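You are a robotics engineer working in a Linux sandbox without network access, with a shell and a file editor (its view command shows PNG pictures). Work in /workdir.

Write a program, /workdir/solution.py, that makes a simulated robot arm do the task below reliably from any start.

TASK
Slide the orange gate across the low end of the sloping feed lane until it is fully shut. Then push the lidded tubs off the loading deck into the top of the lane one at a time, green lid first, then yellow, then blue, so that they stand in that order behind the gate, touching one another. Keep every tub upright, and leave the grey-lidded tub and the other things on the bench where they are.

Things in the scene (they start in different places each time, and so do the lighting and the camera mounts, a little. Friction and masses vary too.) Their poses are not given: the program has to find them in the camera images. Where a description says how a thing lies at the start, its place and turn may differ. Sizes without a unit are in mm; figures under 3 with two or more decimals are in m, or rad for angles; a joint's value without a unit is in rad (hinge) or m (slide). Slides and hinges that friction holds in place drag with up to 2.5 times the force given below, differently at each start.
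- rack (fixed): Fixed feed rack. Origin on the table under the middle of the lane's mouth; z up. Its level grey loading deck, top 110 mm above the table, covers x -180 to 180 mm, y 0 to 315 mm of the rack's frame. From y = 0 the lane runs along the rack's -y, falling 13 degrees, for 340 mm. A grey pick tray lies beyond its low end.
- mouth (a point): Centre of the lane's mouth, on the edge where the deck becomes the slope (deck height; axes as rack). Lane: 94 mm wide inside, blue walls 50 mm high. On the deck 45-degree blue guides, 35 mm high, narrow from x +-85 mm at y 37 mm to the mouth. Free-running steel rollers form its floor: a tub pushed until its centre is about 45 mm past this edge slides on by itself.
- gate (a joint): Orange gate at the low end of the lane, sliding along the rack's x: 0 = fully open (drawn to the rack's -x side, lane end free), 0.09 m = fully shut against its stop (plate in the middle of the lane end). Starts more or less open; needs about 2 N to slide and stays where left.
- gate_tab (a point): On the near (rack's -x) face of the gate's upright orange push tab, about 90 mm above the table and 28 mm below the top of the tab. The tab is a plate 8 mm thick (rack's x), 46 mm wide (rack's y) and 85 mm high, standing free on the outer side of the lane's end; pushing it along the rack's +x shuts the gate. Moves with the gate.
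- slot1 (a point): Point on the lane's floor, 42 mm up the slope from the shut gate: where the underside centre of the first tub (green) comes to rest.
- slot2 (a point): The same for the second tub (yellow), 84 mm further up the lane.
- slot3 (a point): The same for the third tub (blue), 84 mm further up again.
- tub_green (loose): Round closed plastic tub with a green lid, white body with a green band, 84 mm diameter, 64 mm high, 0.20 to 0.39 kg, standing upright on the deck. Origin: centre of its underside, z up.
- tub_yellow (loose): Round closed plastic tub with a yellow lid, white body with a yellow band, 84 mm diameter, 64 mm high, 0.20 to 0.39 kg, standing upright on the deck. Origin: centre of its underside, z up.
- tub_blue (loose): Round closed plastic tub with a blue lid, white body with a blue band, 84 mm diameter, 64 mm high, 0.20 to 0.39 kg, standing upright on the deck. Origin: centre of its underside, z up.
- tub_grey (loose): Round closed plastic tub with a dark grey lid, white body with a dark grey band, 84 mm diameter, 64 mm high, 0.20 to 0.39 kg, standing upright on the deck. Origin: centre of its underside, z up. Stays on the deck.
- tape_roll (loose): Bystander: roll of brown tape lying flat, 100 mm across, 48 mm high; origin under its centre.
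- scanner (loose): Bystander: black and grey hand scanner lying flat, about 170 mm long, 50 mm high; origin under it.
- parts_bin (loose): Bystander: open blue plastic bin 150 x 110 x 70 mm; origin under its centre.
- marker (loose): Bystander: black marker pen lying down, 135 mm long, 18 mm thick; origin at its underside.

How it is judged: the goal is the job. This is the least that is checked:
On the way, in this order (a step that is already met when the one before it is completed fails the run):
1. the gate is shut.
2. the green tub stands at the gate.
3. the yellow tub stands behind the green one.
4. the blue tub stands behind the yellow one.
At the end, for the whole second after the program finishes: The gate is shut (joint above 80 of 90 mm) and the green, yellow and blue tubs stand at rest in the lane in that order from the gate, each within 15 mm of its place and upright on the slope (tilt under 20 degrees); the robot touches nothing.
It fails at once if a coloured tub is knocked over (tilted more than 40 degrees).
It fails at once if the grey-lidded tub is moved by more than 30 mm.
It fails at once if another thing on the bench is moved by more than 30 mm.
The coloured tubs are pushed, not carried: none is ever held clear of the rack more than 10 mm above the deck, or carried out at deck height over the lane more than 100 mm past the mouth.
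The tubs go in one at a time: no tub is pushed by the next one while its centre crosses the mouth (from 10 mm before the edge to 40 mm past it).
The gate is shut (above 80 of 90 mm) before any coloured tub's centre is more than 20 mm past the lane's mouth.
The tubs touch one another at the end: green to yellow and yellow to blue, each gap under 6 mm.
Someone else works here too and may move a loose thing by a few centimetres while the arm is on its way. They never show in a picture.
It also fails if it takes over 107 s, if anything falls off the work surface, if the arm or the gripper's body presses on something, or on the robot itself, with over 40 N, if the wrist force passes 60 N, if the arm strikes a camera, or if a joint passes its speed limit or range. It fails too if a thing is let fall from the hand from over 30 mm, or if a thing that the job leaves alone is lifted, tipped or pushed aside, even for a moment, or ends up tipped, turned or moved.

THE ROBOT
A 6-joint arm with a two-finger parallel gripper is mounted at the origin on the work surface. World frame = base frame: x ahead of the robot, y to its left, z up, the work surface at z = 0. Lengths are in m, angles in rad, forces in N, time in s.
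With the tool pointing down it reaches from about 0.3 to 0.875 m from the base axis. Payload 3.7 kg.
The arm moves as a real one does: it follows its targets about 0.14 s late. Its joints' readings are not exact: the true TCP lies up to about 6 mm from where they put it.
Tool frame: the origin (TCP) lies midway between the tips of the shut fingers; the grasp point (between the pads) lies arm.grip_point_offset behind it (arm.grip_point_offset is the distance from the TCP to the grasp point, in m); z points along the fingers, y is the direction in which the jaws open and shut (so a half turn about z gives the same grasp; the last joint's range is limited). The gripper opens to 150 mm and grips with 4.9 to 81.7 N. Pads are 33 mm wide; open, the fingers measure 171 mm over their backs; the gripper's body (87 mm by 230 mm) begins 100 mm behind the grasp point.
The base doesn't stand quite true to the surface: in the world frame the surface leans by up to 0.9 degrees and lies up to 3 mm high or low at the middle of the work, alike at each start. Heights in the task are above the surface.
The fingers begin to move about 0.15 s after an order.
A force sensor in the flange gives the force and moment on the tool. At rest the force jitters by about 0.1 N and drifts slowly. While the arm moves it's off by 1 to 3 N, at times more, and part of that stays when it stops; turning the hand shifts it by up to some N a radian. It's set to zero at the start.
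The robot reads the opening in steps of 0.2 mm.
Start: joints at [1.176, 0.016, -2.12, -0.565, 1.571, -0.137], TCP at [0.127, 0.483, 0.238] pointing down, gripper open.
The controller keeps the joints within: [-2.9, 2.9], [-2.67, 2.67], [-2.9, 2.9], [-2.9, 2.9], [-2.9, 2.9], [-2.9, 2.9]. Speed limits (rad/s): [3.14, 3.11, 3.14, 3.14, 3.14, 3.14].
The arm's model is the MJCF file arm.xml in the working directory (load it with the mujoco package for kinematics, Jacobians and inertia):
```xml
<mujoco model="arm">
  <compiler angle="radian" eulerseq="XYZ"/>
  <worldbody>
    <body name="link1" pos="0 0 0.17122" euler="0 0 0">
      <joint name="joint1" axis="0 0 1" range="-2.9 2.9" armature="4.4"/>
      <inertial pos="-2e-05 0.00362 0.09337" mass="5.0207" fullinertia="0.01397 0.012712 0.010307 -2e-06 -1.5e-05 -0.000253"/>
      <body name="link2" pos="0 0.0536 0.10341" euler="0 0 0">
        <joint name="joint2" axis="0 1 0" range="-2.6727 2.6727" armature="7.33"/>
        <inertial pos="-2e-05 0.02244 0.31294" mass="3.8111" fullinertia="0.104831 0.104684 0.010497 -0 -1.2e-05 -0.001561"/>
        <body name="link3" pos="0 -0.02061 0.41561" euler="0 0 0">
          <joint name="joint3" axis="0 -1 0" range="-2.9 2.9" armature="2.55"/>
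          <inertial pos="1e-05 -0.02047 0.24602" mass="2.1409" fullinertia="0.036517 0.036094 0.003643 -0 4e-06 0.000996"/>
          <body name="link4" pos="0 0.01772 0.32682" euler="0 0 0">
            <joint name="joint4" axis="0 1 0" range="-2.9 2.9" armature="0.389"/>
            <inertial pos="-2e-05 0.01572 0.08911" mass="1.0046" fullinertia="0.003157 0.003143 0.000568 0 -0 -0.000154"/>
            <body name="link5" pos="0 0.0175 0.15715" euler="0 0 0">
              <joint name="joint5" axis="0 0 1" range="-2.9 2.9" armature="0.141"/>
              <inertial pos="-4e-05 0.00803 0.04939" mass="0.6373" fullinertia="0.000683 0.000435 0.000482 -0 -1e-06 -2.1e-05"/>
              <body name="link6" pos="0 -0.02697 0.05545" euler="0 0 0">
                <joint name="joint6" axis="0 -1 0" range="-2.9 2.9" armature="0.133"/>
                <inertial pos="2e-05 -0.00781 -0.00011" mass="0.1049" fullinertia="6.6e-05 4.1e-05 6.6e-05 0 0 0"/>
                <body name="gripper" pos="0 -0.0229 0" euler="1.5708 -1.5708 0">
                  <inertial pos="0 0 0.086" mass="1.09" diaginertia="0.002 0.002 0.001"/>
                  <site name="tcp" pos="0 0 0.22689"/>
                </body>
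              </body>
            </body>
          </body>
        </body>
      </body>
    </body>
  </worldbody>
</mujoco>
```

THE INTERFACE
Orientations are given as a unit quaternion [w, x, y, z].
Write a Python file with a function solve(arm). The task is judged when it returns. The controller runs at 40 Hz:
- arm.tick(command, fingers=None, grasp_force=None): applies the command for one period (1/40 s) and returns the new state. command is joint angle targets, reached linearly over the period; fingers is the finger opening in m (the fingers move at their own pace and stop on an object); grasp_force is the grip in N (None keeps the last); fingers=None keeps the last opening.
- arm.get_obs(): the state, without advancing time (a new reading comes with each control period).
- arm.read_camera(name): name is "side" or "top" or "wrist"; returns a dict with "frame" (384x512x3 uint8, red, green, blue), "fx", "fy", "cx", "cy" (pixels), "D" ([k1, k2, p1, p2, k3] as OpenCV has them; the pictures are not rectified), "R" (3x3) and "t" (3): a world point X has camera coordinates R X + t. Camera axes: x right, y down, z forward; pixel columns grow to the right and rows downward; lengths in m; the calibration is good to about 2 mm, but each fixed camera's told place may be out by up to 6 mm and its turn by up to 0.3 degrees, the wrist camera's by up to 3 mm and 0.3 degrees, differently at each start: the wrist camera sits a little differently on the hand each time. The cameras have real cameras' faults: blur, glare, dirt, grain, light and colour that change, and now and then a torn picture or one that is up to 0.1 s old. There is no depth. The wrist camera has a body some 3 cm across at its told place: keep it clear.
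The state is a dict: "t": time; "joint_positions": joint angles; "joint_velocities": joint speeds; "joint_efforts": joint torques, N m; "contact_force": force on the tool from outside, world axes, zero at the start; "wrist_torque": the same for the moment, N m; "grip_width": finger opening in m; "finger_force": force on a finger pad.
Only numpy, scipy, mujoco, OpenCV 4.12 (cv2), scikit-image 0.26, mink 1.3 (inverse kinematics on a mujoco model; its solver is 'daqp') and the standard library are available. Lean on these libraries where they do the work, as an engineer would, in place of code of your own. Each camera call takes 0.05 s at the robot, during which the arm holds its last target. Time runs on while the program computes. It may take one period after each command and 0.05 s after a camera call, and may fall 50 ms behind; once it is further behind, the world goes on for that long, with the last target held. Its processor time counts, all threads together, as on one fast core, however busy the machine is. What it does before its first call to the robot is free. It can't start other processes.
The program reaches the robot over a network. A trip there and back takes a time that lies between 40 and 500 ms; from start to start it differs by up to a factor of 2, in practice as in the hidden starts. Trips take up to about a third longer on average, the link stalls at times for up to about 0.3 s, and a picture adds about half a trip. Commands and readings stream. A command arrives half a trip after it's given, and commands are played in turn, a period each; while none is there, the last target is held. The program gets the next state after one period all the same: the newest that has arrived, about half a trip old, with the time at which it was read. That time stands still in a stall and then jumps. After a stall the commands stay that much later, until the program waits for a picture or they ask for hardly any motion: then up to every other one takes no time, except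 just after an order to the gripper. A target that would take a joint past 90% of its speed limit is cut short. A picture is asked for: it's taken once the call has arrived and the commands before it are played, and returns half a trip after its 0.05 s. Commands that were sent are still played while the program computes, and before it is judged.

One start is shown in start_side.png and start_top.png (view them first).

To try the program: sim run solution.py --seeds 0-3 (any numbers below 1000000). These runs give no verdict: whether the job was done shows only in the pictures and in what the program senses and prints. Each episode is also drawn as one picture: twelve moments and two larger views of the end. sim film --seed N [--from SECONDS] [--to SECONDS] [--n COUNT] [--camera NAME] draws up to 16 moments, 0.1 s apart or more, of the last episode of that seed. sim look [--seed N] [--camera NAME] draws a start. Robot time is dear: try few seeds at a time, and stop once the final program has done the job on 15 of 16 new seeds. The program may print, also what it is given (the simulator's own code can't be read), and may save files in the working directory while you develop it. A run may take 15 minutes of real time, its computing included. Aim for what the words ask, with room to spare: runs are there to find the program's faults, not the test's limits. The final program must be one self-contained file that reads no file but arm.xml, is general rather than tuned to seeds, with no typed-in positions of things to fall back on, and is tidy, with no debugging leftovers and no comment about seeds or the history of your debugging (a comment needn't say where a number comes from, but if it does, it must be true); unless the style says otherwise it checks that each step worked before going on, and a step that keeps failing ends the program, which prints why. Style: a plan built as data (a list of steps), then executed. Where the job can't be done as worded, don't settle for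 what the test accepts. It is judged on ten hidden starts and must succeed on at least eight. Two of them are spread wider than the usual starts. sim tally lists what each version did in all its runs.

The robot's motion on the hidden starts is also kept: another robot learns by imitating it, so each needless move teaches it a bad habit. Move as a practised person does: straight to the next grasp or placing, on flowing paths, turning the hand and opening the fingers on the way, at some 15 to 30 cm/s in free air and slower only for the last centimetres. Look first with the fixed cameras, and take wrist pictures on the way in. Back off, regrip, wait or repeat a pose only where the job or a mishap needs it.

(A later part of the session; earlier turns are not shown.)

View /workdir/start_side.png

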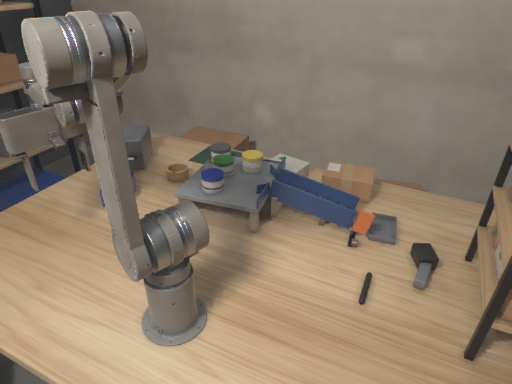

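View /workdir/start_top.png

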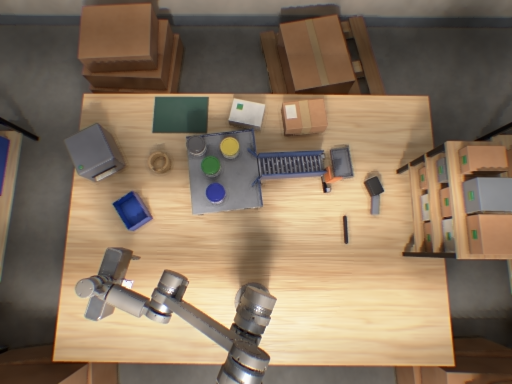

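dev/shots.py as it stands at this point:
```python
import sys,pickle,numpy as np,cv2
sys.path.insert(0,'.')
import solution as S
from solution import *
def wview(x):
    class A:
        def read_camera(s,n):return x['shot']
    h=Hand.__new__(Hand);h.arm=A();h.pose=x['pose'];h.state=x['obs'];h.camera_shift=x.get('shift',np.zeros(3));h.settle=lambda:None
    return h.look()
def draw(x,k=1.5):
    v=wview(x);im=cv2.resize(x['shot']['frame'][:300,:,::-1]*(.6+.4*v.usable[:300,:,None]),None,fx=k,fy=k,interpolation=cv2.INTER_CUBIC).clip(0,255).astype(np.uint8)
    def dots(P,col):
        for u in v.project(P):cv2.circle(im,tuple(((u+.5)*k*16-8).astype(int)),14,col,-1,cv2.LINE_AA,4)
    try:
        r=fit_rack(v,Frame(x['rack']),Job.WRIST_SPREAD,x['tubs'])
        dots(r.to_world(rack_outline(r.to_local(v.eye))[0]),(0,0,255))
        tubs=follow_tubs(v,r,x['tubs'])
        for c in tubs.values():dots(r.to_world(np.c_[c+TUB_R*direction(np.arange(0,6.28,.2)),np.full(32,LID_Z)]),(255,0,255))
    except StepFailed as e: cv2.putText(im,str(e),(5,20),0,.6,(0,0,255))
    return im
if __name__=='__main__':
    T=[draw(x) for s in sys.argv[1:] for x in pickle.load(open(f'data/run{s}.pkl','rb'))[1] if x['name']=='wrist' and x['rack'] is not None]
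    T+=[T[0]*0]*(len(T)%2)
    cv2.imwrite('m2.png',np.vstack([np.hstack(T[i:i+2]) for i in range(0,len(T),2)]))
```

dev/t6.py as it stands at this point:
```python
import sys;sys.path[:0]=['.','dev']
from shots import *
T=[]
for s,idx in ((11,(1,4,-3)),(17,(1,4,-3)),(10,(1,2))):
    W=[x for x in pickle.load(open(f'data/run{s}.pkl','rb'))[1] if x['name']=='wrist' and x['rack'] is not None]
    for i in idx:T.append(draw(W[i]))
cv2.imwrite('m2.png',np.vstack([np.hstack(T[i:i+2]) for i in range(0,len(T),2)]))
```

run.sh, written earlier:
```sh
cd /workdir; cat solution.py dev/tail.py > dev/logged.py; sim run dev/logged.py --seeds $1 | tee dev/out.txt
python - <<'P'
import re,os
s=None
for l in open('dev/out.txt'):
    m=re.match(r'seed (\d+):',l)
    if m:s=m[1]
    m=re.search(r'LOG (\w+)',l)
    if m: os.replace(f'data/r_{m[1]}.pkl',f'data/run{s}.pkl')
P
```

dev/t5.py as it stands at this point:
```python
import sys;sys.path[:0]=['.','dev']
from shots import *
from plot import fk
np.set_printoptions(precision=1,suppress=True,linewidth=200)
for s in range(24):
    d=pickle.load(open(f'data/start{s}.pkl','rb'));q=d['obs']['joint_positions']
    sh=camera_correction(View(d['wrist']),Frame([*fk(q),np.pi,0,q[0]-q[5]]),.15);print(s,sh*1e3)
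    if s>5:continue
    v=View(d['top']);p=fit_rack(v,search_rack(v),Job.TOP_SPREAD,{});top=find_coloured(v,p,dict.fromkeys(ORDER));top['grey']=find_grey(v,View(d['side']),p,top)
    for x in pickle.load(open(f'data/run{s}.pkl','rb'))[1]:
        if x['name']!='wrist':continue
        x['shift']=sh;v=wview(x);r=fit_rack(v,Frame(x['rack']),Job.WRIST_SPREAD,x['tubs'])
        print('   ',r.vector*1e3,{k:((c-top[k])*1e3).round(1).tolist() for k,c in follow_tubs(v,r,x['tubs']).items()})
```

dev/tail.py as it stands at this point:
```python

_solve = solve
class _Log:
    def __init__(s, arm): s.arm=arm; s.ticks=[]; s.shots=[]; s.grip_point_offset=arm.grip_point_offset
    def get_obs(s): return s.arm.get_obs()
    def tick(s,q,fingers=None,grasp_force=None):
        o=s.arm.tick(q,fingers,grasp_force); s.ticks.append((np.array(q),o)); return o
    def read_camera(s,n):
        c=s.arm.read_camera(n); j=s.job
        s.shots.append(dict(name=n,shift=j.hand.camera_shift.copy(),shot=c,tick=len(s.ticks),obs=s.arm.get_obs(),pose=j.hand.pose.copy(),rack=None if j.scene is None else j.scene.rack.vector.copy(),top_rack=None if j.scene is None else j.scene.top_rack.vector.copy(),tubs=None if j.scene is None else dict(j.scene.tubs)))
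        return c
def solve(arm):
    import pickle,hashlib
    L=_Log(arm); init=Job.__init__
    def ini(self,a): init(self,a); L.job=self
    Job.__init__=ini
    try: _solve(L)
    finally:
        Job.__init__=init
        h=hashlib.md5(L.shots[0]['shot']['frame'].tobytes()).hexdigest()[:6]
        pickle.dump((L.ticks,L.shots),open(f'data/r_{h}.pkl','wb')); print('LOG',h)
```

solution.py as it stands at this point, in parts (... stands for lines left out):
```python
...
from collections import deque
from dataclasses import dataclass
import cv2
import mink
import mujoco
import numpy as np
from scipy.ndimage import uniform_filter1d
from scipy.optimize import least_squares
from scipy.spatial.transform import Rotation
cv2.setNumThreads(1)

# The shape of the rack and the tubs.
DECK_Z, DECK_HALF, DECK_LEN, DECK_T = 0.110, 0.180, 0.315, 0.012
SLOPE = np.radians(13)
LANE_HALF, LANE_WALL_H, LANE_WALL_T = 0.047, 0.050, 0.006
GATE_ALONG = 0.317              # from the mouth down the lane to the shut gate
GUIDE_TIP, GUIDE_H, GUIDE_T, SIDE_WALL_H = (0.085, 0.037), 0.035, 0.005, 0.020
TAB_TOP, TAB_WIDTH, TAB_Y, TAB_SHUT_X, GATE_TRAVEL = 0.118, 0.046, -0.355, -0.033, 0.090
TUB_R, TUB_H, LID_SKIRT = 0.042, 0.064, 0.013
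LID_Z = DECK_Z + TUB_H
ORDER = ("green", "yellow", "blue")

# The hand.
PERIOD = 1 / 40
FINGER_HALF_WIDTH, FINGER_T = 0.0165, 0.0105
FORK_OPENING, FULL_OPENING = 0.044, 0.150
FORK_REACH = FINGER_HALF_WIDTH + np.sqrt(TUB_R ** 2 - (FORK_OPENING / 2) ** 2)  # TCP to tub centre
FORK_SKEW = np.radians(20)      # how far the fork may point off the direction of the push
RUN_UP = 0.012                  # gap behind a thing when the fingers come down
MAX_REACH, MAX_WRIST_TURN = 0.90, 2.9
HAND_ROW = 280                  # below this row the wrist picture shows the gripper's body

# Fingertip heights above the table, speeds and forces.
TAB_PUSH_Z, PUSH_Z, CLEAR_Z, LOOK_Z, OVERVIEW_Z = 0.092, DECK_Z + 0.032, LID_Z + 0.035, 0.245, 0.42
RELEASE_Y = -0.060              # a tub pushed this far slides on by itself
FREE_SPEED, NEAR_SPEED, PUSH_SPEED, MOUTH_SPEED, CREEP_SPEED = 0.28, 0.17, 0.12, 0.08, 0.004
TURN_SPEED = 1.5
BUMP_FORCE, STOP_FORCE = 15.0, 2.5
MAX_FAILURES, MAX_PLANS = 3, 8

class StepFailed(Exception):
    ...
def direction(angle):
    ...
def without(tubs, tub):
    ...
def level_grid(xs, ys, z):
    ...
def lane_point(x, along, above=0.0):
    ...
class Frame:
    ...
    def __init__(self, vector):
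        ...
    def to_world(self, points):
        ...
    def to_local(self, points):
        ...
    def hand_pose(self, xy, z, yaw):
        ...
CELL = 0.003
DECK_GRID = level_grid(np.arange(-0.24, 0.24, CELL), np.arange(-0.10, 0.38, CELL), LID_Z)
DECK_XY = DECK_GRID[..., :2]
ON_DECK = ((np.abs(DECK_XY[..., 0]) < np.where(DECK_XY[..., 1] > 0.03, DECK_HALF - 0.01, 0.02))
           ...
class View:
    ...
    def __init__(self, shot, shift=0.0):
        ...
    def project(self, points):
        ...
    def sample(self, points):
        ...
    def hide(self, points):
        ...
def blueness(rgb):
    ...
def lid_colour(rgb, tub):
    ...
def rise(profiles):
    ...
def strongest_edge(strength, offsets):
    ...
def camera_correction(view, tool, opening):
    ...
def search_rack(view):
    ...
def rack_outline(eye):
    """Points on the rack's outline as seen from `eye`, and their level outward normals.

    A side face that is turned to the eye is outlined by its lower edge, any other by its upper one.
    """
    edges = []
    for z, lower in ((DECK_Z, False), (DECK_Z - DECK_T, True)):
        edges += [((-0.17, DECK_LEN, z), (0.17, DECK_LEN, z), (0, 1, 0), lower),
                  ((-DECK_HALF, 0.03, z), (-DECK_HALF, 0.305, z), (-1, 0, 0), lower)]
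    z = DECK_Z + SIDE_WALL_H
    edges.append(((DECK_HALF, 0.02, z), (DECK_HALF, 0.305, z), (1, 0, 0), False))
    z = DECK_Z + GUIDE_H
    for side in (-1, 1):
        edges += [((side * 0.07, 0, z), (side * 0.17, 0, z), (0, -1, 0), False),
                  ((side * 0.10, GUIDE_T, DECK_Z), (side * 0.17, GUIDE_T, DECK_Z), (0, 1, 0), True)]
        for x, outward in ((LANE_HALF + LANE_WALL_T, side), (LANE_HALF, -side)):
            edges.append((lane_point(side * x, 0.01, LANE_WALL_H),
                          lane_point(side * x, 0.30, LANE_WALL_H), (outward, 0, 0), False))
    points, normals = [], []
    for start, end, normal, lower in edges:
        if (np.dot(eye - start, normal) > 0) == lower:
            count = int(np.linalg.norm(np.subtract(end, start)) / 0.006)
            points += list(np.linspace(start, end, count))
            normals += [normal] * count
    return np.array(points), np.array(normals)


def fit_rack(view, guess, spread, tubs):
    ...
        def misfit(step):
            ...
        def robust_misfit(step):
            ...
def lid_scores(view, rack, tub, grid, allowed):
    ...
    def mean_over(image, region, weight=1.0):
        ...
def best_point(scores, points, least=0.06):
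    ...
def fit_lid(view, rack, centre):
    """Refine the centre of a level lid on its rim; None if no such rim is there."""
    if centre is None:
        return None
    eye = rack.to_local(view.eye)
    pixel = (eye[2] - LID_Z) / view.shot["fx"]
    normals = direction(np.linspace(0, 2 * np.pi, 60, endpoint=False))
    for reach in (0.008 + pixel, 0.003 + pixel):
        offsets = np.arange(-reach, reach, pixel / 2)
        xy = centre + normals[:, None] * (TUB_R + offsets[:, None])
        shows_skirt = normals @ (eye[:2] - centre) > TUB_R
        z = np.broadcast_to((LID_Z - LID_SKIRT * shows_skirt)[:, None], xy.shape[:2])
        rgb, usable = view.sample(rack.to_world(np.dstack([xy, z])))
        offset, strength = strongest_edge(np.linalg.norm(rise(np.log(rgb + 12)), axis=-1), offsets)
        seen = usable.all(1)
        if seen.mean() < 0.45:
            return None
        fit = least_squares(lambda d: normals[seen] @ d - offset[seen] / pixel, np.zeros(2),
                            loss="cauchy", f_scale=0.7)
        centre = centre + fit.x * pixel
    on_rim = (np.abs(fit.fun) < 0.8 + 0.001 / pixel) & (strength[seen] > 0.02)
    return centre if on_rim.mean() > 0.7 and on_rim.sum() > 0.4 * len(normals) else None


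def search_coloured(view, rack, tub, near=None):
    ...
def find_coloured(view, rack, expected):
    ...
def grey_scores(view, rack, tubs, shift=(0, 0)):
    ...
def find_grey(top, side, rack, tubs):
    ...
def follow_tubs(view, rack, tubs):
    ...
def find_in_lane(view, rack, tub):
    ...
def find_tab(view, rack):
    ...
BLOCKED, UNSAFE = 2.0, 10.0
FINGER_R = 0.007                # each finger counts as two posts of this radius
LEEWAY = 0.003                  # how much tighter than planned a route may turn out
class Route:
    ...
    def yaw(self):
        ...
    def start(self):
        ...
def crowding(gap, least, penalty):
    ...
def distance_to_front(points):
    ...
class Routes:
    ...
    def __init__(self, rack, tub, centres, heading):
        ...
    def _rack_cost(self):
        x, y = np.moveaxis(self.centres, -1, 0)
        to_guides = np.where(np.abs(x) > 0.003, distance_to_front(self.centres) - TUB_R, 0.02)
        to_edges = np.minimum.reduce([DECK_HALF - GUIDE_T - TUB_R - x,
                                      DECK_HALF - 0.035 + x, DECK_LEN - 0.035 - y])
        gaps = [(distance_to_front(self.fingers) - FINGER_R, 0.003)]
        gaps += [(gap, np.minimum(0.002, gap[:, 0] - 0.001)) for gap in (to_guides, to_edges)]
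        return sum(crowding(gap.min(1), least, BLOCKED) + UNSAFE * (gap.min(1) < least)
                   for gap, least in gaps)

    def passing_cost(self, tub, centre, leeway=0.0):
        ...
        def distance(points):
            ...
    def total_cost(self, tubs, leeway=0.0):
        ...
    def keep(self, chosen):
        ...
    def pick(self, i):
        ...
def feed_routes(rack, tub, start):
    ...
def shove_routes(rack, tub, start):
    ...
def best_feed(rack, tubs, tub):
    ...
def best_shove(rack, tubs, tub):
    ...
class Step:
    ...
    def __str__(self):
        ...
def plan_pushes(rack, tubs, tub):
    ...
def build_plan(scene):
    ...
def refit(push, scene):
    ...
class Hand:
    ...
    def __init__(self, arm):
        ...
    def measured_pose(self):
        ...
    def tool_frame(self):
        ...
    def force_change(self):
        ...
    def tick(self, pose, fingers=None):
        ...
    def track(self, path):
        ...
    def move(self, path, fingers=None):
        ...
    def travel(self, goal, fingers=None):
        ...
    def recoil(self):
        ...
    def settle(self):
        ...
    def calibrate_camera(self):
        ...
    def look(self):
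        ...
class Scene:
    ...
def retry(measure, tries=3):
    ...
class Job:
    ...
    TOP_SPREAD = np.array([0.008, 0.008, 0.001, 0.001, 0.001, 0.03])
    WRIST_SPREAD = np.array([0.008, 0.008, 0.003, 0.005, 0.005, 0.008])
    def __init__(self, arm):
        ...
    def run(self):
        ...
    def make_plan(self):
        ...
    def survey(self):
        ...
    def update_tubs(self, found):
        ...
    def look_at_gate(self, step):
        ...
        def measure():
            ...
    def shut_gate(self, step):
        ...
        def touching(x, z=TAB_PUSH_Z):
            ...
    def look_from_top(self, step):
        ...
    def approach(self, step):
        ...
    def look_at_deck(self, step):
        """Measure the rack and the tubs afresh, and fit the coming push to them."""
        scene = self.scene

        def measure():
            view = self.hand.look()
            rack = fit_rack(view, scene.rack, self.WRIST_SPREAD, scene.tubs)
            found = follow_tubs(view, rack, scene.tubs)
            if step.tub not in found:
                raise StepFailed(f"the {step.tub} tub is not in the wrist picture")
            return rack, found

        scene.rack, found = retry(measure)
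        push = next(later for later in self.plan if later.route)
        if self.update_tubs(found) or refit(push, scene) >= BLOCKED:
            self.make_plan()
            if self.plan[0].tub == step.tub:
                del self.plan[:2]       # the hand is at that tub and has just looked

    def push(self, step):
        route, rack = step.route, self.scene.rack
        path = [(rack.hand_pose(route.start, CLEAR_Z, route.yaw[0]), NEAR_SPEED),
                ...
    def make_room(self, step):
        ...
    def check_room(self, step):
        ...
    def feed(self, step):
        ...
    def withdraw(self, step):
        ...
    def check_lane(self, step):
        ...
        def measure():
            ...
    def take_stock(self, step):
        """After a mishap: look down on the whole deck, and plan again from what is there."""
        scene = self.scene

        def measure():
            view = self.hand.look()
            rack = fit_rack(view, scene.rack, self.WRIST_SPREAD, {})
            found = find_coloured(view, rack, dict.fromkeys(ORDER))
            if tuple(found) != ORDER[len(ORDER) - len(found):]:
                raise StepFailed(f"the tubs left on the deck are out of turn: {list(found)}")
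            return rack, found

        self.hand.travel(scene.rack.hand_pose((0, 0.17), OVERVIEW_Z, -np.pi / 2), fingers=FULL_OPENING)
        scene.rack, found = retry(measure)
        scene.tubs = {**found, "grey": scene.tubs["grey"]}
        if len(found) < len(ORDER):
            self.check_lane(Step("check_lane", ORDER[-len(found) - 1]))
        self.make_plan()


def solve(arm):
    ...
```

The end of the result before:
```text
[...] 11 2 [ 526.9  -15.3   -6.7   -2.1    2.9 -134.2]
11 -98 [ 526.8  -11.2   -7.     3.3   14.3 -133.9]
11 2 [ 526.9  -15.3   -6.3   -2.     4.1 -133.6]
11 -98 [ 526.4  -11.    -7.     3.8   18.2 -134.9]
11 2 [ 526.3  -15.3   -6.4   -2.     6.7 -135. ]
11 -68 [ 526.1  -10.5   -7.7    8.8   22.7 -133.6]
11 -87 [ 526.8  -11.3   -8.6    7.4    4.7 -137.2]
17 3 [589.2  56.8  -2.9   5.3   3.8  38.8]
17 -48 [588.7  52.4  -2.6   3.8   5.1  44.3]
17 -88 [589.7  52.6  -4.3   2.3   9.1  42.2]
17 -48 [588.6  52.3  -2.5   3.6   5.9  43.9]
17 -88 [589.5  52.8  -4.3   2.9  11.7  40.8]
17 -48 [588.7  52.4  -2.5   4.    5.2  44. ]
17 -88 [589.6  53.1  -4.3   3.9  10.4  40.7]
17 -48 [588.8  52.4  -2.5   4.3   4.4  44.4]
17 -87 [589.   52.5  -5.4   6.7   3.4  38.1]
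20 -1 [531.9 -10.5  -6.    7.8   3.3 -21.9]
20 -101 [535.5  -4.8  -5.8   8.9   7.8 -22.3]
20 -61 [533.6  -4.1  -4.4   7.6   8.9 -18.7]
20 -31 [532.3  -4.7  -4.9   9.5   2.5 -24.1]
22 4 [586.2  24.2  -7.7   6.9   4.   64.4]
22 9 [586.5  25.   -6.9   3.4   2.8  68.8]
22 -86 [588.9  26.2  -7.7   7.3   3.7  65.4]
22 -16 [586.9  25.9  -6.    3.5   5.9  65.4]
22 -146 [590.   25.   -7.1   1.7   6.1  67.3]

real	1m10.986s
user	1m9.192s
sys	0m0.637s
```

```bash
cd /workdir; python - <<'E'
s=open('solution.py').read()
s=s.replace("GUIDE_TIP, GUIDE_H, GUIDE_T, SIDE_WALL_H = (0.085, 0.037), 0.035, 0.005, 0.020","GUIDE_TIP, GUIDE_H, WALL_T, LIP_H = (0.085, 0.037), 0.035, 0.005, 0.009").replace("GUIDE_T,","WALL_T,").replace("- GUIDE_T - TUB_R - x","- TUB_R - x")
s=s.replace('''    z = DECK_Z + SIDE_WALL_H
    edges.append(((DECK_HALF, 0.02, z), (DECK_HALF, 0.305, z), (1, 0, 0), False))
''','''    for x, z, outward, lower in ((DECK_HALF + WALL_T, DECK_Z + LIP_H, 1, False), (DECK_HALF, DECK_Z, -1, True)):
        edges.append(((x, 0.02, z), (x, 0.305, z), (outward, 0, 0), lower))
''')
s=s.replace("DECK_Z + 0.032","DECK_Z + 0.026")
s=s.replace('''        fit = least_squares(lambda d: normals[seen] @ d - offset[seen] / pixel, np.zeros(2),
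                            loss="cauchy", f_scale=0.7)
        centre = centre + fit.x * pixel
    on_rim = (np.abs(fit.fun) < 0.8 + 0.001 / pixel) & (strength[seen] > 0.02)
''','''
        def misfit(change):     # of the centre and the radius, in pixels
            error = normals[seen] @ change[:2] + change[2] - offset[seen] / pixel
            return np.append(error, change[2] * pixel / 0.001)

        fit = least_squares(misfit, np.zeros(3), loss="soft_l1", f_scale=0.5)
        centre = centre + fit.x[:2] * pixel
    on_rim = (np.abs(fit.fun[:-1]) < 0.8 + 0.001 / pixel) & (strength[seen] > 0.02)
''')
s=s.replace("xy = centre + normals[:, None] * (TUB_R + offsets[:, None])","xy = centre + normals[:, None] * (LID_R + offsets[:, None])").replace("TUB_R, TUB_H, LID_SKIRT = 0.042, 0.064, 0.013","TUB_R, TUB_H, LID_R, LID_SKIRT = 0.042, 0.064, 0.0413, 0.013")
s=s.replace("if seen.mean() < 0.45:","if seen.mean() < 0.4:").replace("on_rim.sum() > 0.4 * len(normals)","on_rim.sum() > 0.35 * len(normals)")
open('solution.py','w').write(s)
E
grep -n GUIDE_T\\b solution.py
cat > dev/t5.py <<'E'
import sys;sys.path[:0]=['.','dev']
from shots import *
np.set_printoptions(precision=1,suppress=True,linewidth=200)
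for s in map(int,sys.argv[1:]):
    X=pickle.load(open(f'data/run{s}.pkl','rb'))[1];v=View([x for x in X if x['name']=='top'][0]['shot']);side=View([x for x in X if x['name']=='side'][0]['shot'])
    p=fit_rack(v,search_rack(v),Job.TOP_SPREAD,{});top=find_coloured(v,p,dict.fromkeys(ORDER));g=find_grey(v,side,p,top)
    sc=grey_scores(v,p,top)*(np.linalg.norm(DECK_XY-g,axis=-1)<.02);g1=best_point(sc,DECK_XY);top['grey']=g
    print(s,'grey fit',g*1e3,'ring-fit',(g1-g)*1e3);r=p
    for x in X:
        if x['name']!='wrist' or x['rack'] is None:continue
        v=wview(x);r=fit_rack(v,r,Job.WRIST_SPREAD,x['tubs'])
        print('   ',r.vector*1e3,{k:((c-top[k])*1e3).round(1).tolist() for k,c in follow_tubs(v,r,x['tubs']).items()})
E
python dev/t5.py 6 10 11 17 20 22
```

```text
6 grey fit [126.6 268. ] ring-fit [-6.6  1. ]
    [501.7  76.2  -3.2   2.8   1.3  32.8] {}
    [507.2  79.1  -2.7   3.4   4.2  34.4] {'blue': [-0.5, -1.7]}
    [505.7  79.7  -3.3   3.    4.2  33. ] {'green': [-0.5, 0.3], 'yellow': [0.0, -0.7], 'blue': [-30.4, -7.3]}
    [507.   78.2  -3.3   3.9   5.2  33.7] {'yellow': [-0.3, -1.1]}
    [502.3  79.8  -2.2   4.    7.4  32.5] {'blue': [-41.9, -20.8]}
10 grey fit [123.7 268.9] ring-fit [-3.7  0.1]
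    [525.1  -8.5  -6.2   3.8   1.3  17.7] {}
    [528.1  -7.4  -7.4   3.6   1.3  20.9] {'green': [0.7, 1.2], 'yellow': [-0.1, 0.0], 'blue': [-0.2, 0.6], 'grey': [-2.5, 1.6]}
    [526.   -9.2  -8.    4.7   2.4  21.3] {'yellow': [-0.4, -0.6], 'grey': [-2.3, 1.2]}
    [525.9  -7.4  -6.3   4.6   4.6  19.4] {'blue': [-1.3, 0.3]}
11 grey fit [130.6 267.6] ring-fit [-4.6 -1.6]
    [ 525.5  -14.1   -5.7    3.9    2.  -134.5] {}
    [ 526.5  -15.2   -7.4    3.3    3.6 -133.1] {'green': [0.9, 0.4], 'grey': [-0.6, 0.0]}
    [ 526.4  -15.3   -7.5    3.5    4.7 -132.7] {'green': [0.8, 0.4], 'grey': [-0.7, 0.1]}
    [ 526.4  -15.3   -7.4    3.8    5.7 -132.3] {'green': [0.7, 0.5], 'grey': [-0.7, 0.2]}
    [ 527.   -11.1   -7.1    4.1    9.1 -132.5] {'green': [0.8, -0.4], 'yellow': [-1.6, -1.6], 'blue': [-0.1, -1.4], 'grey': [-0.6, -0.3]}
    [ 525.9  -15.3   -7.1    4.2    9.9 -132.5] {'green': [0.4, 0.6], 'grey': [-0.9, 0.4]}
    [ 525.9  -15.4   -7.     4.2   10.7 -132.1] {'green': [0.4, 0.7], 'grey': [-0.8, 0.4]}
    [ 525.8  -15.4   -6.9    4.2   11.5 -132.1] {'green': [0.4, 0.6], 'grey': [-0.9, 0.5]}
    [ 526.6  -11.1   -7.1    4.1   13.6 -133.8] {'green': [0.5, -0.1], 'yellow': [-2.1, -1.7], 'blue': [-0.7, -1.6], 'grey': [-1.1, 0.2]}
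    [ 525.4  -15.3   -6.8    4.2   14.2 -132.8] {'green': [0.1, 0.7], 'grey': [-1.2, 0.6]}
    [ 525.3  -15.4   -6.8    4.2   14.9 -132.6] {'green': [0.1, 0.8], 'grey': [-1.3, 0.7]}
    [ 525.6  -11.9   -7.7    3.8   14.6 -135.6] {'yellow': [-1.8, -1.6], 'blue': [-2.2, -2.1], 'grey': [-2.8, -0.1]}
    [ 526.7  -11.8   -7.5    3.8   14.5 -135.1] {'blue': [-1.0, -1.5], 'grey': [-2.1, 0.7]}
17 grey fit [127.1 261.7] ring-fit [-4.1 -1.7]
    [589.   57.8  -3.3   2.4   1.7  39.4] {}
    [588.6  52.3  -2.8   3.3   4.9  44.5] {'green': [2.3, -0.4], 'yellow': [-1.3, -1.2], 'grey': [-1.3, -3.0]}
    [588.5  52.2  -2.9   3.4   6.7  44.2] {'green': [2.1, -0.3], 'yellow': [-1.4, -1.4], 'grey': [-1.6, -2.4]}
    [588.3  52.2  -3.    3.4   8.2  43.7] {'green': [2.0, -0.2], 'yellow': [-1.7, -1.3], 'grey': [1.3, -0.5]}
    [589.5  52.9  -4.2   3.6   7.8  42.4] {'green': [1.7, 0.3], 'yellow': [-0.1, -0.9], 'blue': [0.4, 0.9], 'grey': [-0.3, 1.1]}
    [588.2  52.1  -3.3   3.8   9.6  43.2] {'green': [1.7, 0.1], 'yellow': [-2.0, -1.1], 'grey': [-0.9, 0.4]}
    [588.1  52.1  -3.3   3.7  10.7  43. ] {'green': [1.6, 0.1], 'yellow': [-2.2, -1.1], 'grey': [-0.8, 0.2]}
    [588.   52.   -3.4   3.6  11.5  42.7] {'green': [1.4, 0.3], 'yellow': [-2.3, -1.1], 'grey': [-1.2, -0.2]}
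    [589.2  52.9  -4.3   3.7  10.2  41.7] {'green': [1.4, 0.4], 'yellow': [-0.3, -1.0], 'blue': [-0.1, 1.0], 'grey': [-0.6, 1.3]}
    [588.   52.   -3.4   3.7  11.3  42.7] {'green': [1.5, 0.2], 'yellow': [-2.2, -1.2], 'grey': [-0.7, 0.4]}
    [588.   52.   -3.4   3.4  11.9  42.5] {'green': [1.4, 0.2], 'yellow': [-2.4, -1.1], 'grey': [-0.9, 0.6]}
    [587.9  52.   -3.4   3.3  12.4  42.3] {'green': [1.3, 0.4], 'yellow': [-2.4, -1.1]}
    [589.2  52.9  -4.3   3.4  10.9  41.5] {'green': [1.4, 0.5], 'yellow': [-0.4, -1.0], 'blue': [-0.2, 1.1], 'grey': [-0.7, 1.4]}
    [588.   52.   -3.5   3.5  11.9  42.4] {'green': [1.4, 0.3], 'yellow': [-2.2, -1.2]}
    [588.   51.9  -3.5   3.2  12.3  42.3] {'green': [1.2, 0.4], 'yellow': [-2.5, -1.1]}
    [587.9  51.8  -4.    2.5  12.3  41.5] {'yellow': [-0.5, -1.2], 'blue': [-0.6, 0.4], 'grey': [-2.0, 0.6]}
    [589.2  52.   -4.2   2.1  11.9  41.4] {'blue': [-0.3, 1.1], 'grey': [-1.0, 2.0]}
20 grey fit [122.8 266.6] ring-fit [-2.8 -0.6]
    [531.8 -11.1  -6.2   4.1   1.8 -21.1] {}
    [535.5  -4.8  -5.4   4.4   1.7 -20.5] {'green': [-0.1, -0.9], 'yellow': [2.0, 0.5], 'grey': [-3.2, -0.5]}
    [533.7  -4.2  -4.9   7.2   6.3 -17.8] {'yellow': [1.5, 0.1], 'blue': [1.0, -2.3]}
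    [532.2  -4.6  -5.1   6.9   7.9 -21. ] {'blue': [0.3, -2.2]}
22 grey fit [126.6 271.7] ring-fit [-3.6  0.3]
    [586.1  24.   -6.6   4.2   1.1  64.4] {}
    [586.5  25.1  -7.8   5.5   3.6  68.4] {'green': [-2.4, -0.2], 'blue': [1.8, 1.2], 'grey': [-2.9, -1.8]}
    [588.9  26.1  -7.6   5.    3.6  67.1] {'green': [-1.9, 1.0], 'yellow': [0.2, -0.4], 'blue': [47.7, 6.7], 'grey': [-0.5, 1.4]}
    [586.9  26.1  -6.7   4.8   5.7  67.1] {'yellow': [-0.6, -0.5]}
    [589.9  24.9  -7.5   3.9   7.1  68.3] {'blue': [48.0, 5.6]}
```

```bash
cd /workdir; cat > dev/torn.py <<'E'
import pickle,glob,numpy as np,cv2
A=[]
for f in glob.glob('data/run*.pkl'):A+=[(f,x['name'],x['shot']['frame']) for x in pickle.load(open(f,'rb'))[1]]
for f in glob.glob('data/start*.pkl'):
    d=pickle.load(open(f,'rb'));A+=[(f,n,d[n]['frame']) for n in('top','side','wrist')]
R=[]
for f,n,im in A:
    g=cv2.blur(im.astype(np.float32).mean(-1),(5,1));d=np.abs(np.diff(g,axis=0)).mean(1)
    k=d[3:-3]/(np.maximum(d[:-6],d[6:])+.5)
    if n=='wrist':k[272:300]=0
    R.append((k.max(),k.argmax()+3,f,n,im))
R.sort(key=lambda r:-r[0]);print(len(R),[(round(float(r[0]),1),int(r[1]),r[2][5:-4],r[3]) for r in R[:14]])
cv2.imwrite('m.png',np.vstack([np.hstack([r[4][...,::-1] for r in R[i:i+3]]) for i in(0,3)]))
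E
python dev/torn.py
```

View /workdir/m.png

```text
219 [(12.4, 360, 'start12', 'top'), (10.3, 26, 'run5', 'top'), (10.3, 26, 'run5', 'top'), (10.1, 26, 'run5', 'top'), (10.1, 26, 'start5', 'top'), (10.1, 361, 'start19', 'top'), (10.0, 26, 'run5', 'top'), (9.2, 362, 'run0', 'top'), (9.2, 362, 'run0', 'top'), (8.9, 274, 'start5', 'wrist'), (7.4, 360, 'run11', 'top'), (7.3, 274, 'run5', 'wrist'), (7.0, 271, 'run4', 'wrist'), (7.0, 362, 'run0', 'top')]
```

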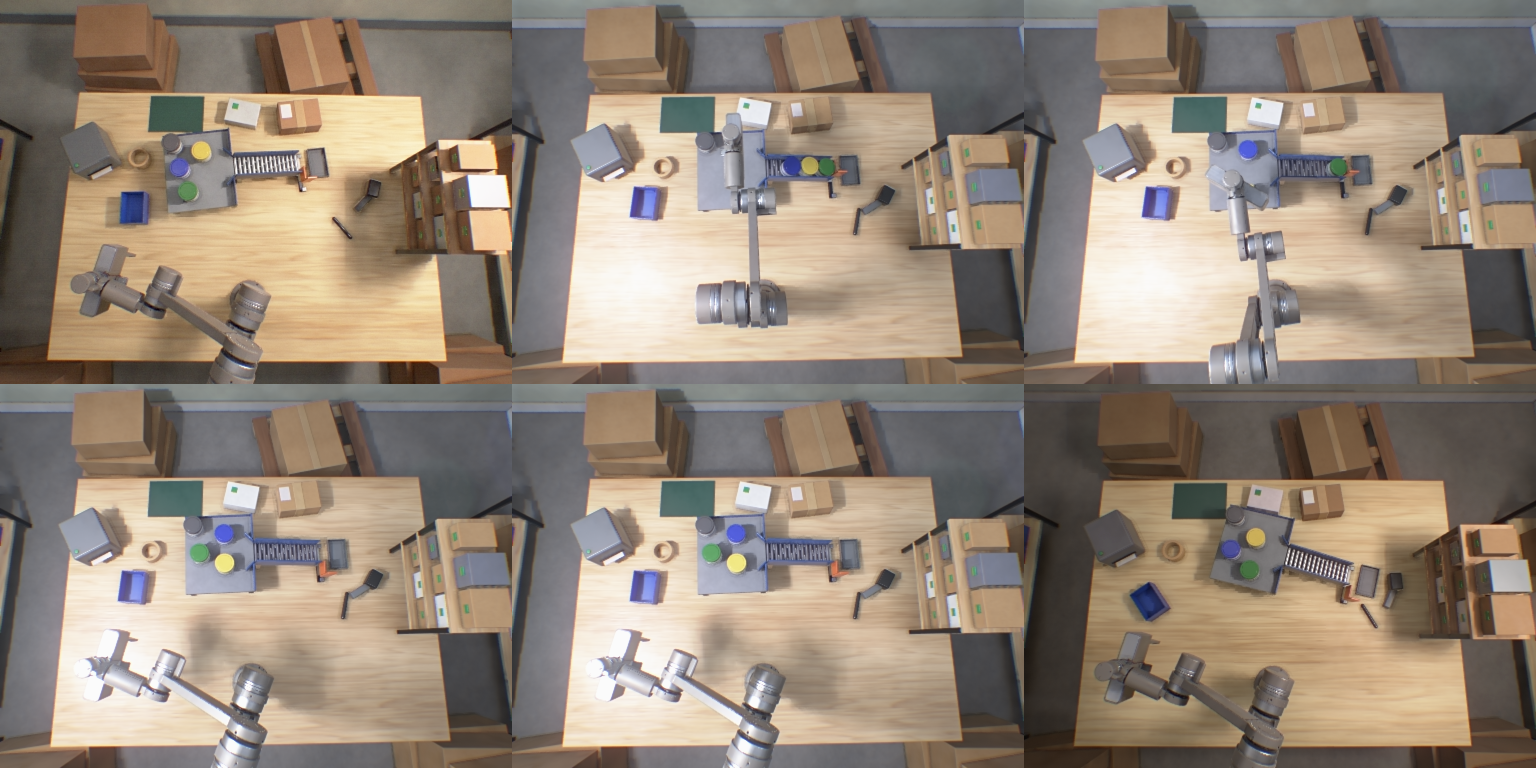

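```bash
cd /workdir; python - <<'E'
import re
s=open('solution.py').read()
s=''.join(l for l in s.splitlines(True) if 'DBG' not in l)
s=s.replace('''        scene.rack, found = retry(measure)
        push = next(''','''        rack, found = retry(measure)
        if abs(scene.rack.to_local(rack.vector[:3])[0]) > 0.008:    # the rack is fixed: a torn picture?
            rack, found = retry(measure)
        scene.rack = rack
        push = next(''')
open('solution.py','w').write(s)
s=open('dev/tail.py').read()
s=s.replace("_solve = solve","""_solve = solve
_up=Job.update_tubs
def _u(self,found):
    print('  @',round(self.hand.state['t'],1),(self.scene.rack.vector[:3]*1e3).round().tolist(),{k:(found[k]*1e3).round().astype(int).tolist()+[round(1e3*float(np.linalg.norm(found[k]-self.scene.tubs[k])))] for k in found})
    return _up(self,found)
Job.update_tubs=_u
""")
open('dev/tail.py','w').write(s)
E
cat > dev/inject.py <<'E'

_top,_feed,_n=Job.look_from_top,Job.feed,[0]
def _t(self,step):
    _top(self,step); self.scene.tubs['green']=self.scene.tubs['green']+[0.025,-0.025]; self.make_plan()
def _f(self,step):
    if step.tub=='yellow' and not _n[0]:
        _n[0]=1;r=step.route;k=r.centres[:,1]>0.004;step.route=Route(r.centres[k],r.hand[k],r.facing[k],r.backhand)
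    _feed(self,step)
Job.look_from_top,Job.feed=_t,_f
E
cat solution.py dev/inject.py dev/tail.py > dev/faults.py; sim run dev/faults.py --seeds 12 | cut -c1-260; rm data/r_*.pkl
python - <<'E'
import sys,pickle;sys.path[:0]=['.']
import solution as S
from solution import *
bp=S.best_point;out=[]
def b(sc,p,least=.06):out.append(round(float(sc.max()),2));return bp(sc,p,least)
S.best_point=b
for s in (0,1,2,3,4,5,6,10,11,17,20,22):
    X=[x for x in pickle.load(open(f'data/run{s}.pkl','rb'))[1] if x['name']=='top'];out.clear()
    for x in (X[-1],X[0]):
        for t in ORDER:find_in_lane(View(x['shot']),Frame(X[-1]['top_rack']),t)
    print(s,'full',out[:3],'empty',out[3:])
E
```

```text
seed 12: ran (40.61 s, 0.27 s of it while the program computed)
  peaks (forces smoothed over 0.04 s; joint_speed as a share of its limit): {'wrist_N': 18.11, 'joint_speed': 0.57}
  printed:
    plan: look at gate, shut gate, look from top, approach green, look at deck green, feed green, approach yellow, check lane green, look at deck yellow, feed yellow, approach blue, check lane yellow, look at deck blue, feed blue, withdraw, check lane blue
      @ 8.6 [599.0, 77.0, -5.0] {'green': [-102, 208, 0], 'yellow': [75, 135, 0], 'blue': [10, 238, 0], 'grey': [128, 267, 0]}
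    plan: approach green, look at deck green, feed green, approach yellow, check lane green, look at deck yellow, feed yellow, approach blue, check lane yellow, look at deck blue, feed blue, withdraw, check lane blue
      @ 12.2 [600.0, 76.0, -4.0] {'green': [-100, 208, 34], 'blue': [10, 237, 1]}
    not where expected: green
    plan: approach green, look at deck green, feed green, approach yellow, check lane green, look at deck yellow, feed yellow, approach blue, check lane yellow, look at deck blue, feed blue, withdraw, check lane blue
      @ 18.7 [604.0, 74.0, -5.0] {'yellow': [75, 134, 1], 'blue': [10, 238, 1]}
    'check lane yellow' failed: the yellow tub is not in its place in the lane
    plan: approach yellow, look at deck yellow, feed yellow, approach blue, check lane yellow, look at deck blue, feed blue, withdraw, check lane blue
      @ 28.3 [602.0, 77.0, -4.0] {'yellow': [2, 7, 0]}
      @ 33.0 [601.0, 75.0, -4.0] {'blue': [10, 238, 0], 'grey': [130, 266, 2]}
    done: the gate is shut and the tubs stand in the lane
    LOG e552fa
seed 12 drawn, picture: /workdir/pics/film_38_12.png
1 run
0 full [0.37, 0.22, 0.36] empty [0.01, 0.03, 0.03]
1 full [0.36, 0.25, 0.39] empty [0.02, 0.08, 0.04]
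2 full [0.38, 0.21, 0.44] empty [0.01, 0.05, 0.03]
3 full [0.37, 0.23, 0.41] empty [0.01, 0.05, 0.02]
4 full [0.35, 0.24, 0.44] empty [0.01, 0.07, 0.05]
5 full [0.34, 0.28, 0.33] empty [0.02, 0.07, 0.04]
6 full [0.39, 0.22, 0.44] empty [0.02, 0.04, 0.03]
10 full [0.4, 0.24, 0.38] empty [0.01, 0.04, 0.03]
11 full [0.19, 0.13, 0.2] empty [0.0, 0.04, 0.02]
17 full [0.4, 0.24, 0.41] empty [0.01, 0.03, 0.04]
20 full [0.38, 0.31, 0.36] empty [0.02, 0.08, 0.03]
22 full [0.39, 0.24, 0.43] empty [0.0, 0.04, 0.03]
```

View /workdir/pics/film_38_12.png

```bash
cd /workdir; bash dev/run.sh 100-105 | grep -v "^    plan: look" | cut -c1-200
```

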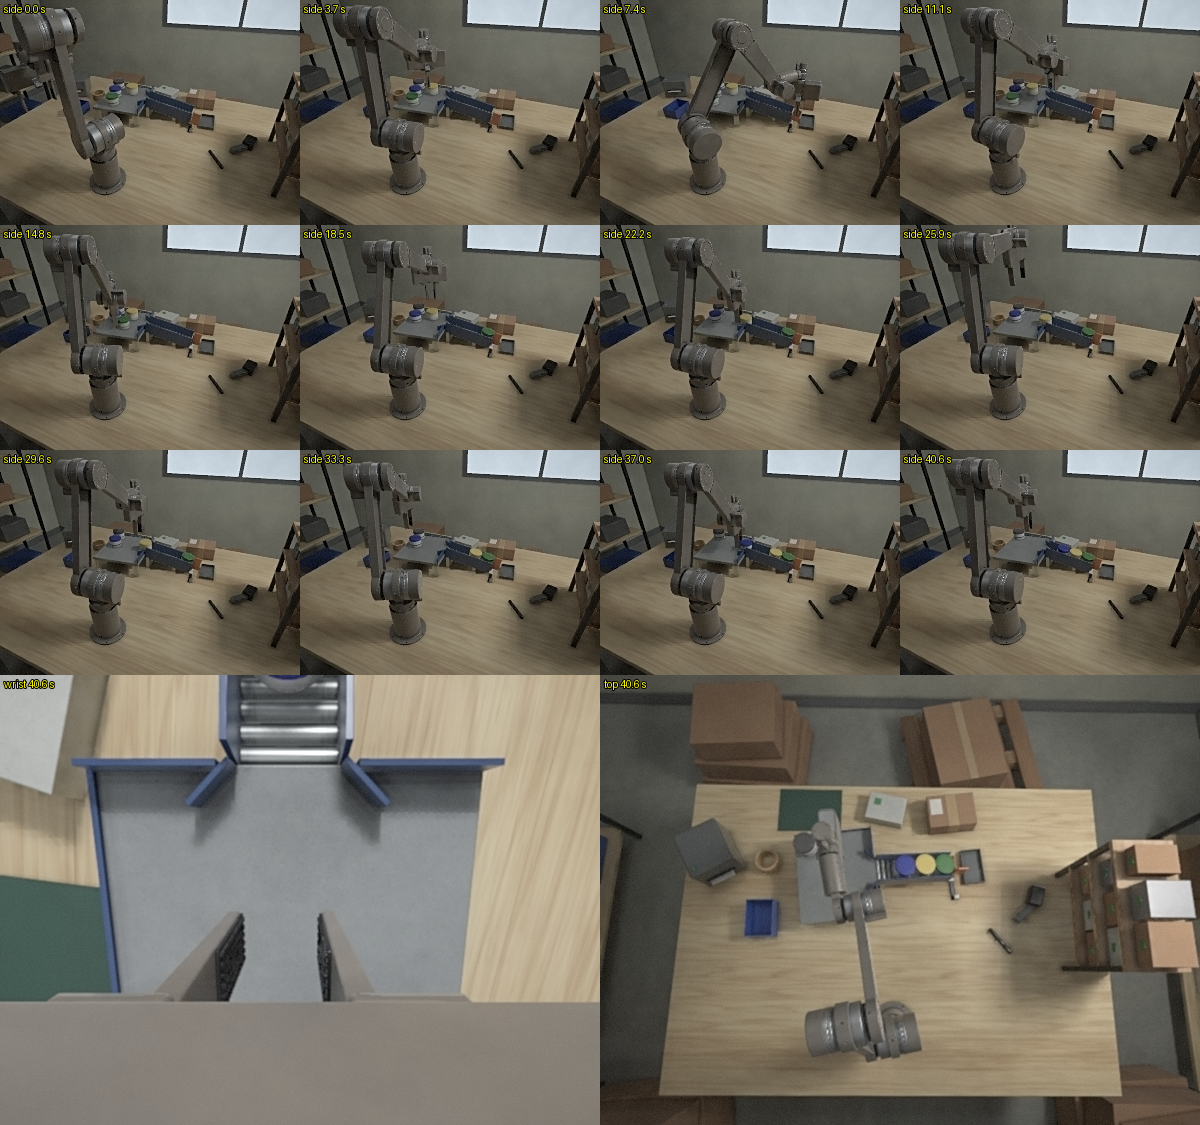

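```text
seed 100: ran (34.67 s, 0.27 s of it while the program computed)
  peaks (forces smoothed over 0.04 s; joint_speed as a share of its limit): {'wrist_N': 20.0, 'joint_speed': 0.6}
  printed:
      @ 7.9 [481.0, 80.0, -6.0] {'green': [-4, 251, 1], 'yellow': [-70, 122, 0], 'blue': [84, 128, 0], 'grey': [127, 268, 0]}
      @ 11.2 [484.0, 89.0, -5.0] {'yellow': [-71, 121, 1]}
      @ 14.9 [482.0, 89.0, -6.0] {'green': [-5, 252, 1], 'blue': [84, 132, 3], 'grey': [125, 270, 3]}
      @ 14.9 [482.0, 89.0, -6.0] {'yellow': [-110, 94, 3]}
      @ 22.1 [480.0, 87.0, -5.0] {'yellow': [-110, 95, 1]}
      @ 27.9 [483.0, 88.0, -5.0] {'blue': [83, 131, 1]}
    done: the gate is shut and the tubs stand in the lane
    LOG 7301a5
seed 101: ran (35.12 s, 0.37 s of it while the program computed)
  peaks (forces smoothed over 0.04 s; joint_speed as a share of its limit): {'wrist_N': 18.12, 'joint_speed': 0.5}
  printed:
      @ 8.5 [536.0, 20.0, -6.0] {'green': [89, 146, 0], 'yellow': [10, 225, 1], 'blue': [-42, 114, 0], 'grey': [124, 270, 0]}
      @ 11.8 [538.0, 22.0, -5.0] {'green': [91, 144, 3], 'yellow': [12, 226, 3], 'blue': [-40, 112, 3]}
      @ 16.0 [542.0, 20.0, -5.0] {'green': [91, 145, 1], 'yellow': [11, 226, 1], 'blue': [-59, 143, 3]}
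      @ 22.0 [539.0, 22.0, -5.0] {'yellow': [12, 226, 1], 'blue': [-61, 143, 2], 'grey': [123, 268, 1]}
      @ 28.3 [538.0, 23.0, -5.0] {'blue': [-62, 142, 1], 'grey': [123, 268, 1]}
    done: the gate is shut and the tubs stand in the lane
    LOG 81be26
seed 102: ran (31.62 s, 0.2 s of it while the program computed)
  peaks (forces smoothed over 0.04 s; joint_speed as a share of its limit): {'wrist_N': 23.88, 'joint_speed': 0.58}
  printed:
      @ 8.3 [504.0, 64.0, -5.0] {'green': [8, 222, 0], 'yellow': [102, 126, 0], 'blue': [-107, 170, 0], 'grey': [130, 269, 0]}
      @ 12.4 [507.0, 60.0, -8.0] {'green': [9, 221, 1], 'yellow': [103, 127, 1], 'blue': [-106, 169, 1], 'grey': [127, 269, 3]}
      @ 18.5 [509.0, 60.0, -8.0] {'yellow': [100, 126, 3]}
      @ 24.4 [506.0, 60.0, -7.0] {'blue': [-107, 170, 1]}
    done: the gate is shut and the tubs stand in the lane
    LOG 8b592d
seed 103: ran (2.78 s, 0.33 s of it while the program computed)
  peaks (forces smoothed over 0.04 s; joint_speed as a share of its limit): {'wrist_N': 0.03, 'joint_speed': 0.0}
  printed:
    stopped: there is no safe way to push the green tub to the lane
    LOG e92609
seed 104: ran (11.32 s, 0.13 s of it while the program computed)
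  peaks (forces smoothed over 0.04 s; joint_speed as a share of its limit): {'wrist_N': 1.3, 'joint_speed': 0.17}
  printed:
    'look at gate' failed: the gate's tab is not in the wrist picture
    'look at gate' failed: the gate's tab is not in the wrist picture
    'look at gate' failed: the gate's tab is not in the wrist picture
    stopped: 'look at gate' keeps failing: the gate's tab is not in the wrist picture
    LOG bfd57a
seed 105: ran (31.27 s, 0.24 s of it while the program computed)
  peaks (forces smoothed over 0.04 s; joint_speed as a share of its limit): {'wrist_N': 14.51, 'joint_speed': 0.57}
  printed:
      @ 8.2 [560.0, 45.0, -5.0] {'green': [77, 147, 0], 'yellow': [-95, 160, 0], 'blue': [-8, 235, 0], 'grey': [126, 272, 0]}
      @ 11.9 [565.0, 39.0, -6.0] {'green': [78, 146, 2], 'blue': [-9, 233, 2]}
      @ 17.8 [562.0, 40.0, -4.0] {'yellow': [-94, 159, 2], 'blue': [-8, 233, 1]}
      @ 24.0 [563.0, 39.0, -5.0] {'blue': [-8, 234, 1], 'grey': [128, 271, 2]}
    done: the gate is shut and the tubs stand in the lane
    LOG cf3152
seed 100 drawn, picture: /workdir/pics/film_44_100.png
seed 101 drawn, picture: /workdir/pics/film_44_101.png
seed 102 drawn, picture: /workdir/pics/film_44_102.png
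seed 104 drawn, picture: /workdir/pics/film_44_104.png
seed 105 drawn, picture: /workdir/pics/film_44_105.png
6 run
```

```bash
cd /workdir; cat > dev/t6.py <<'E'
import sys;sys.path[:0]=['.','dev']
from shots import *
T=[]
for s in (103,104):
    X=pickle.load(open(f'data/run{s}.pkl','rb'))[1];v=View(X[1]['shot']);side=View(X[2]['shot'])
    p=fit_rack(v,search_rack(v),Job.TOP_SPREAD,{});t=find_coloured(v,p,dict.fromkeys(ORDER));t['grey']=find_grey(v,side,p,t);print(p.vector.round(3),{k:(c*1e3).round() for k,c in t.items()})
    T.append(cv2.resize(X[1]['shot']['frame'][90:240,130:386,::-1],None,fx=3,fy=3,interpolation=cv2.INTER_CUBIC))
    if s==103:
        r=feed_routes(p,'green',t['green']);c=r.total_cost(t)
        for i in np.argsort(c)[:3]:print(c[i].round(2),np.degrees(r.facing[i,0]).round(),r.backhand[i],r.cost[i].round(2),r._rack_cost()[i].round(2),{k:r.passing_cost(k,v)[i].round(2) for k,v in without(t,'green').items()})
        print(best_shove(p,t,'green')[:2])
        T.append(cv2.resize(X[2]['shot']['frame'][110:260,130:386,::-1],None,fx=3,fy=3))
    else:T.append(draw(X[3]))
cv2.imwrite('m2.png',np.vstack([np.hstack(T[i:i+2]) for i in range(0,len(T),2)]))
E
python dev/t6.py
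```

View /workdir/m2.png

```text
[ 0.5    0.076 -0.    -0.     0.    -0.136] {'green': array([-112.,  104.]), 'yellow': array([-112.,  104.]), 'blue': array([ 93., 147.]), 'grey': array([  7., 228.])}
15.22 -20.0 False 0.31 0.0 {'yellow': np.float64(14.92), 'blue': np.float64(0.0), 'grey': np.float64(0.0)}
15.23 -20.0 False 0.31 0.0 {'yellow': np.float64(14.92), 'blue': np.float64(0.0), 'grey': np.float64(0.0)}
15.23 -20.0 False 0.31 0.0 {'yellow': np.float64(14.92), 'blue': np.float64(0.0), 'grey': np.float64(0.0)}
(np.float64(15.223027755977427), 'blue')
[ 0.558  0.089 -0.    -0.     0.     0.217] {'green': array([ 12., 214.]), 'yellow': array([111., 148.]), 'blue': array([-86., 156.]), 'grey': array([124., 270.])}
```

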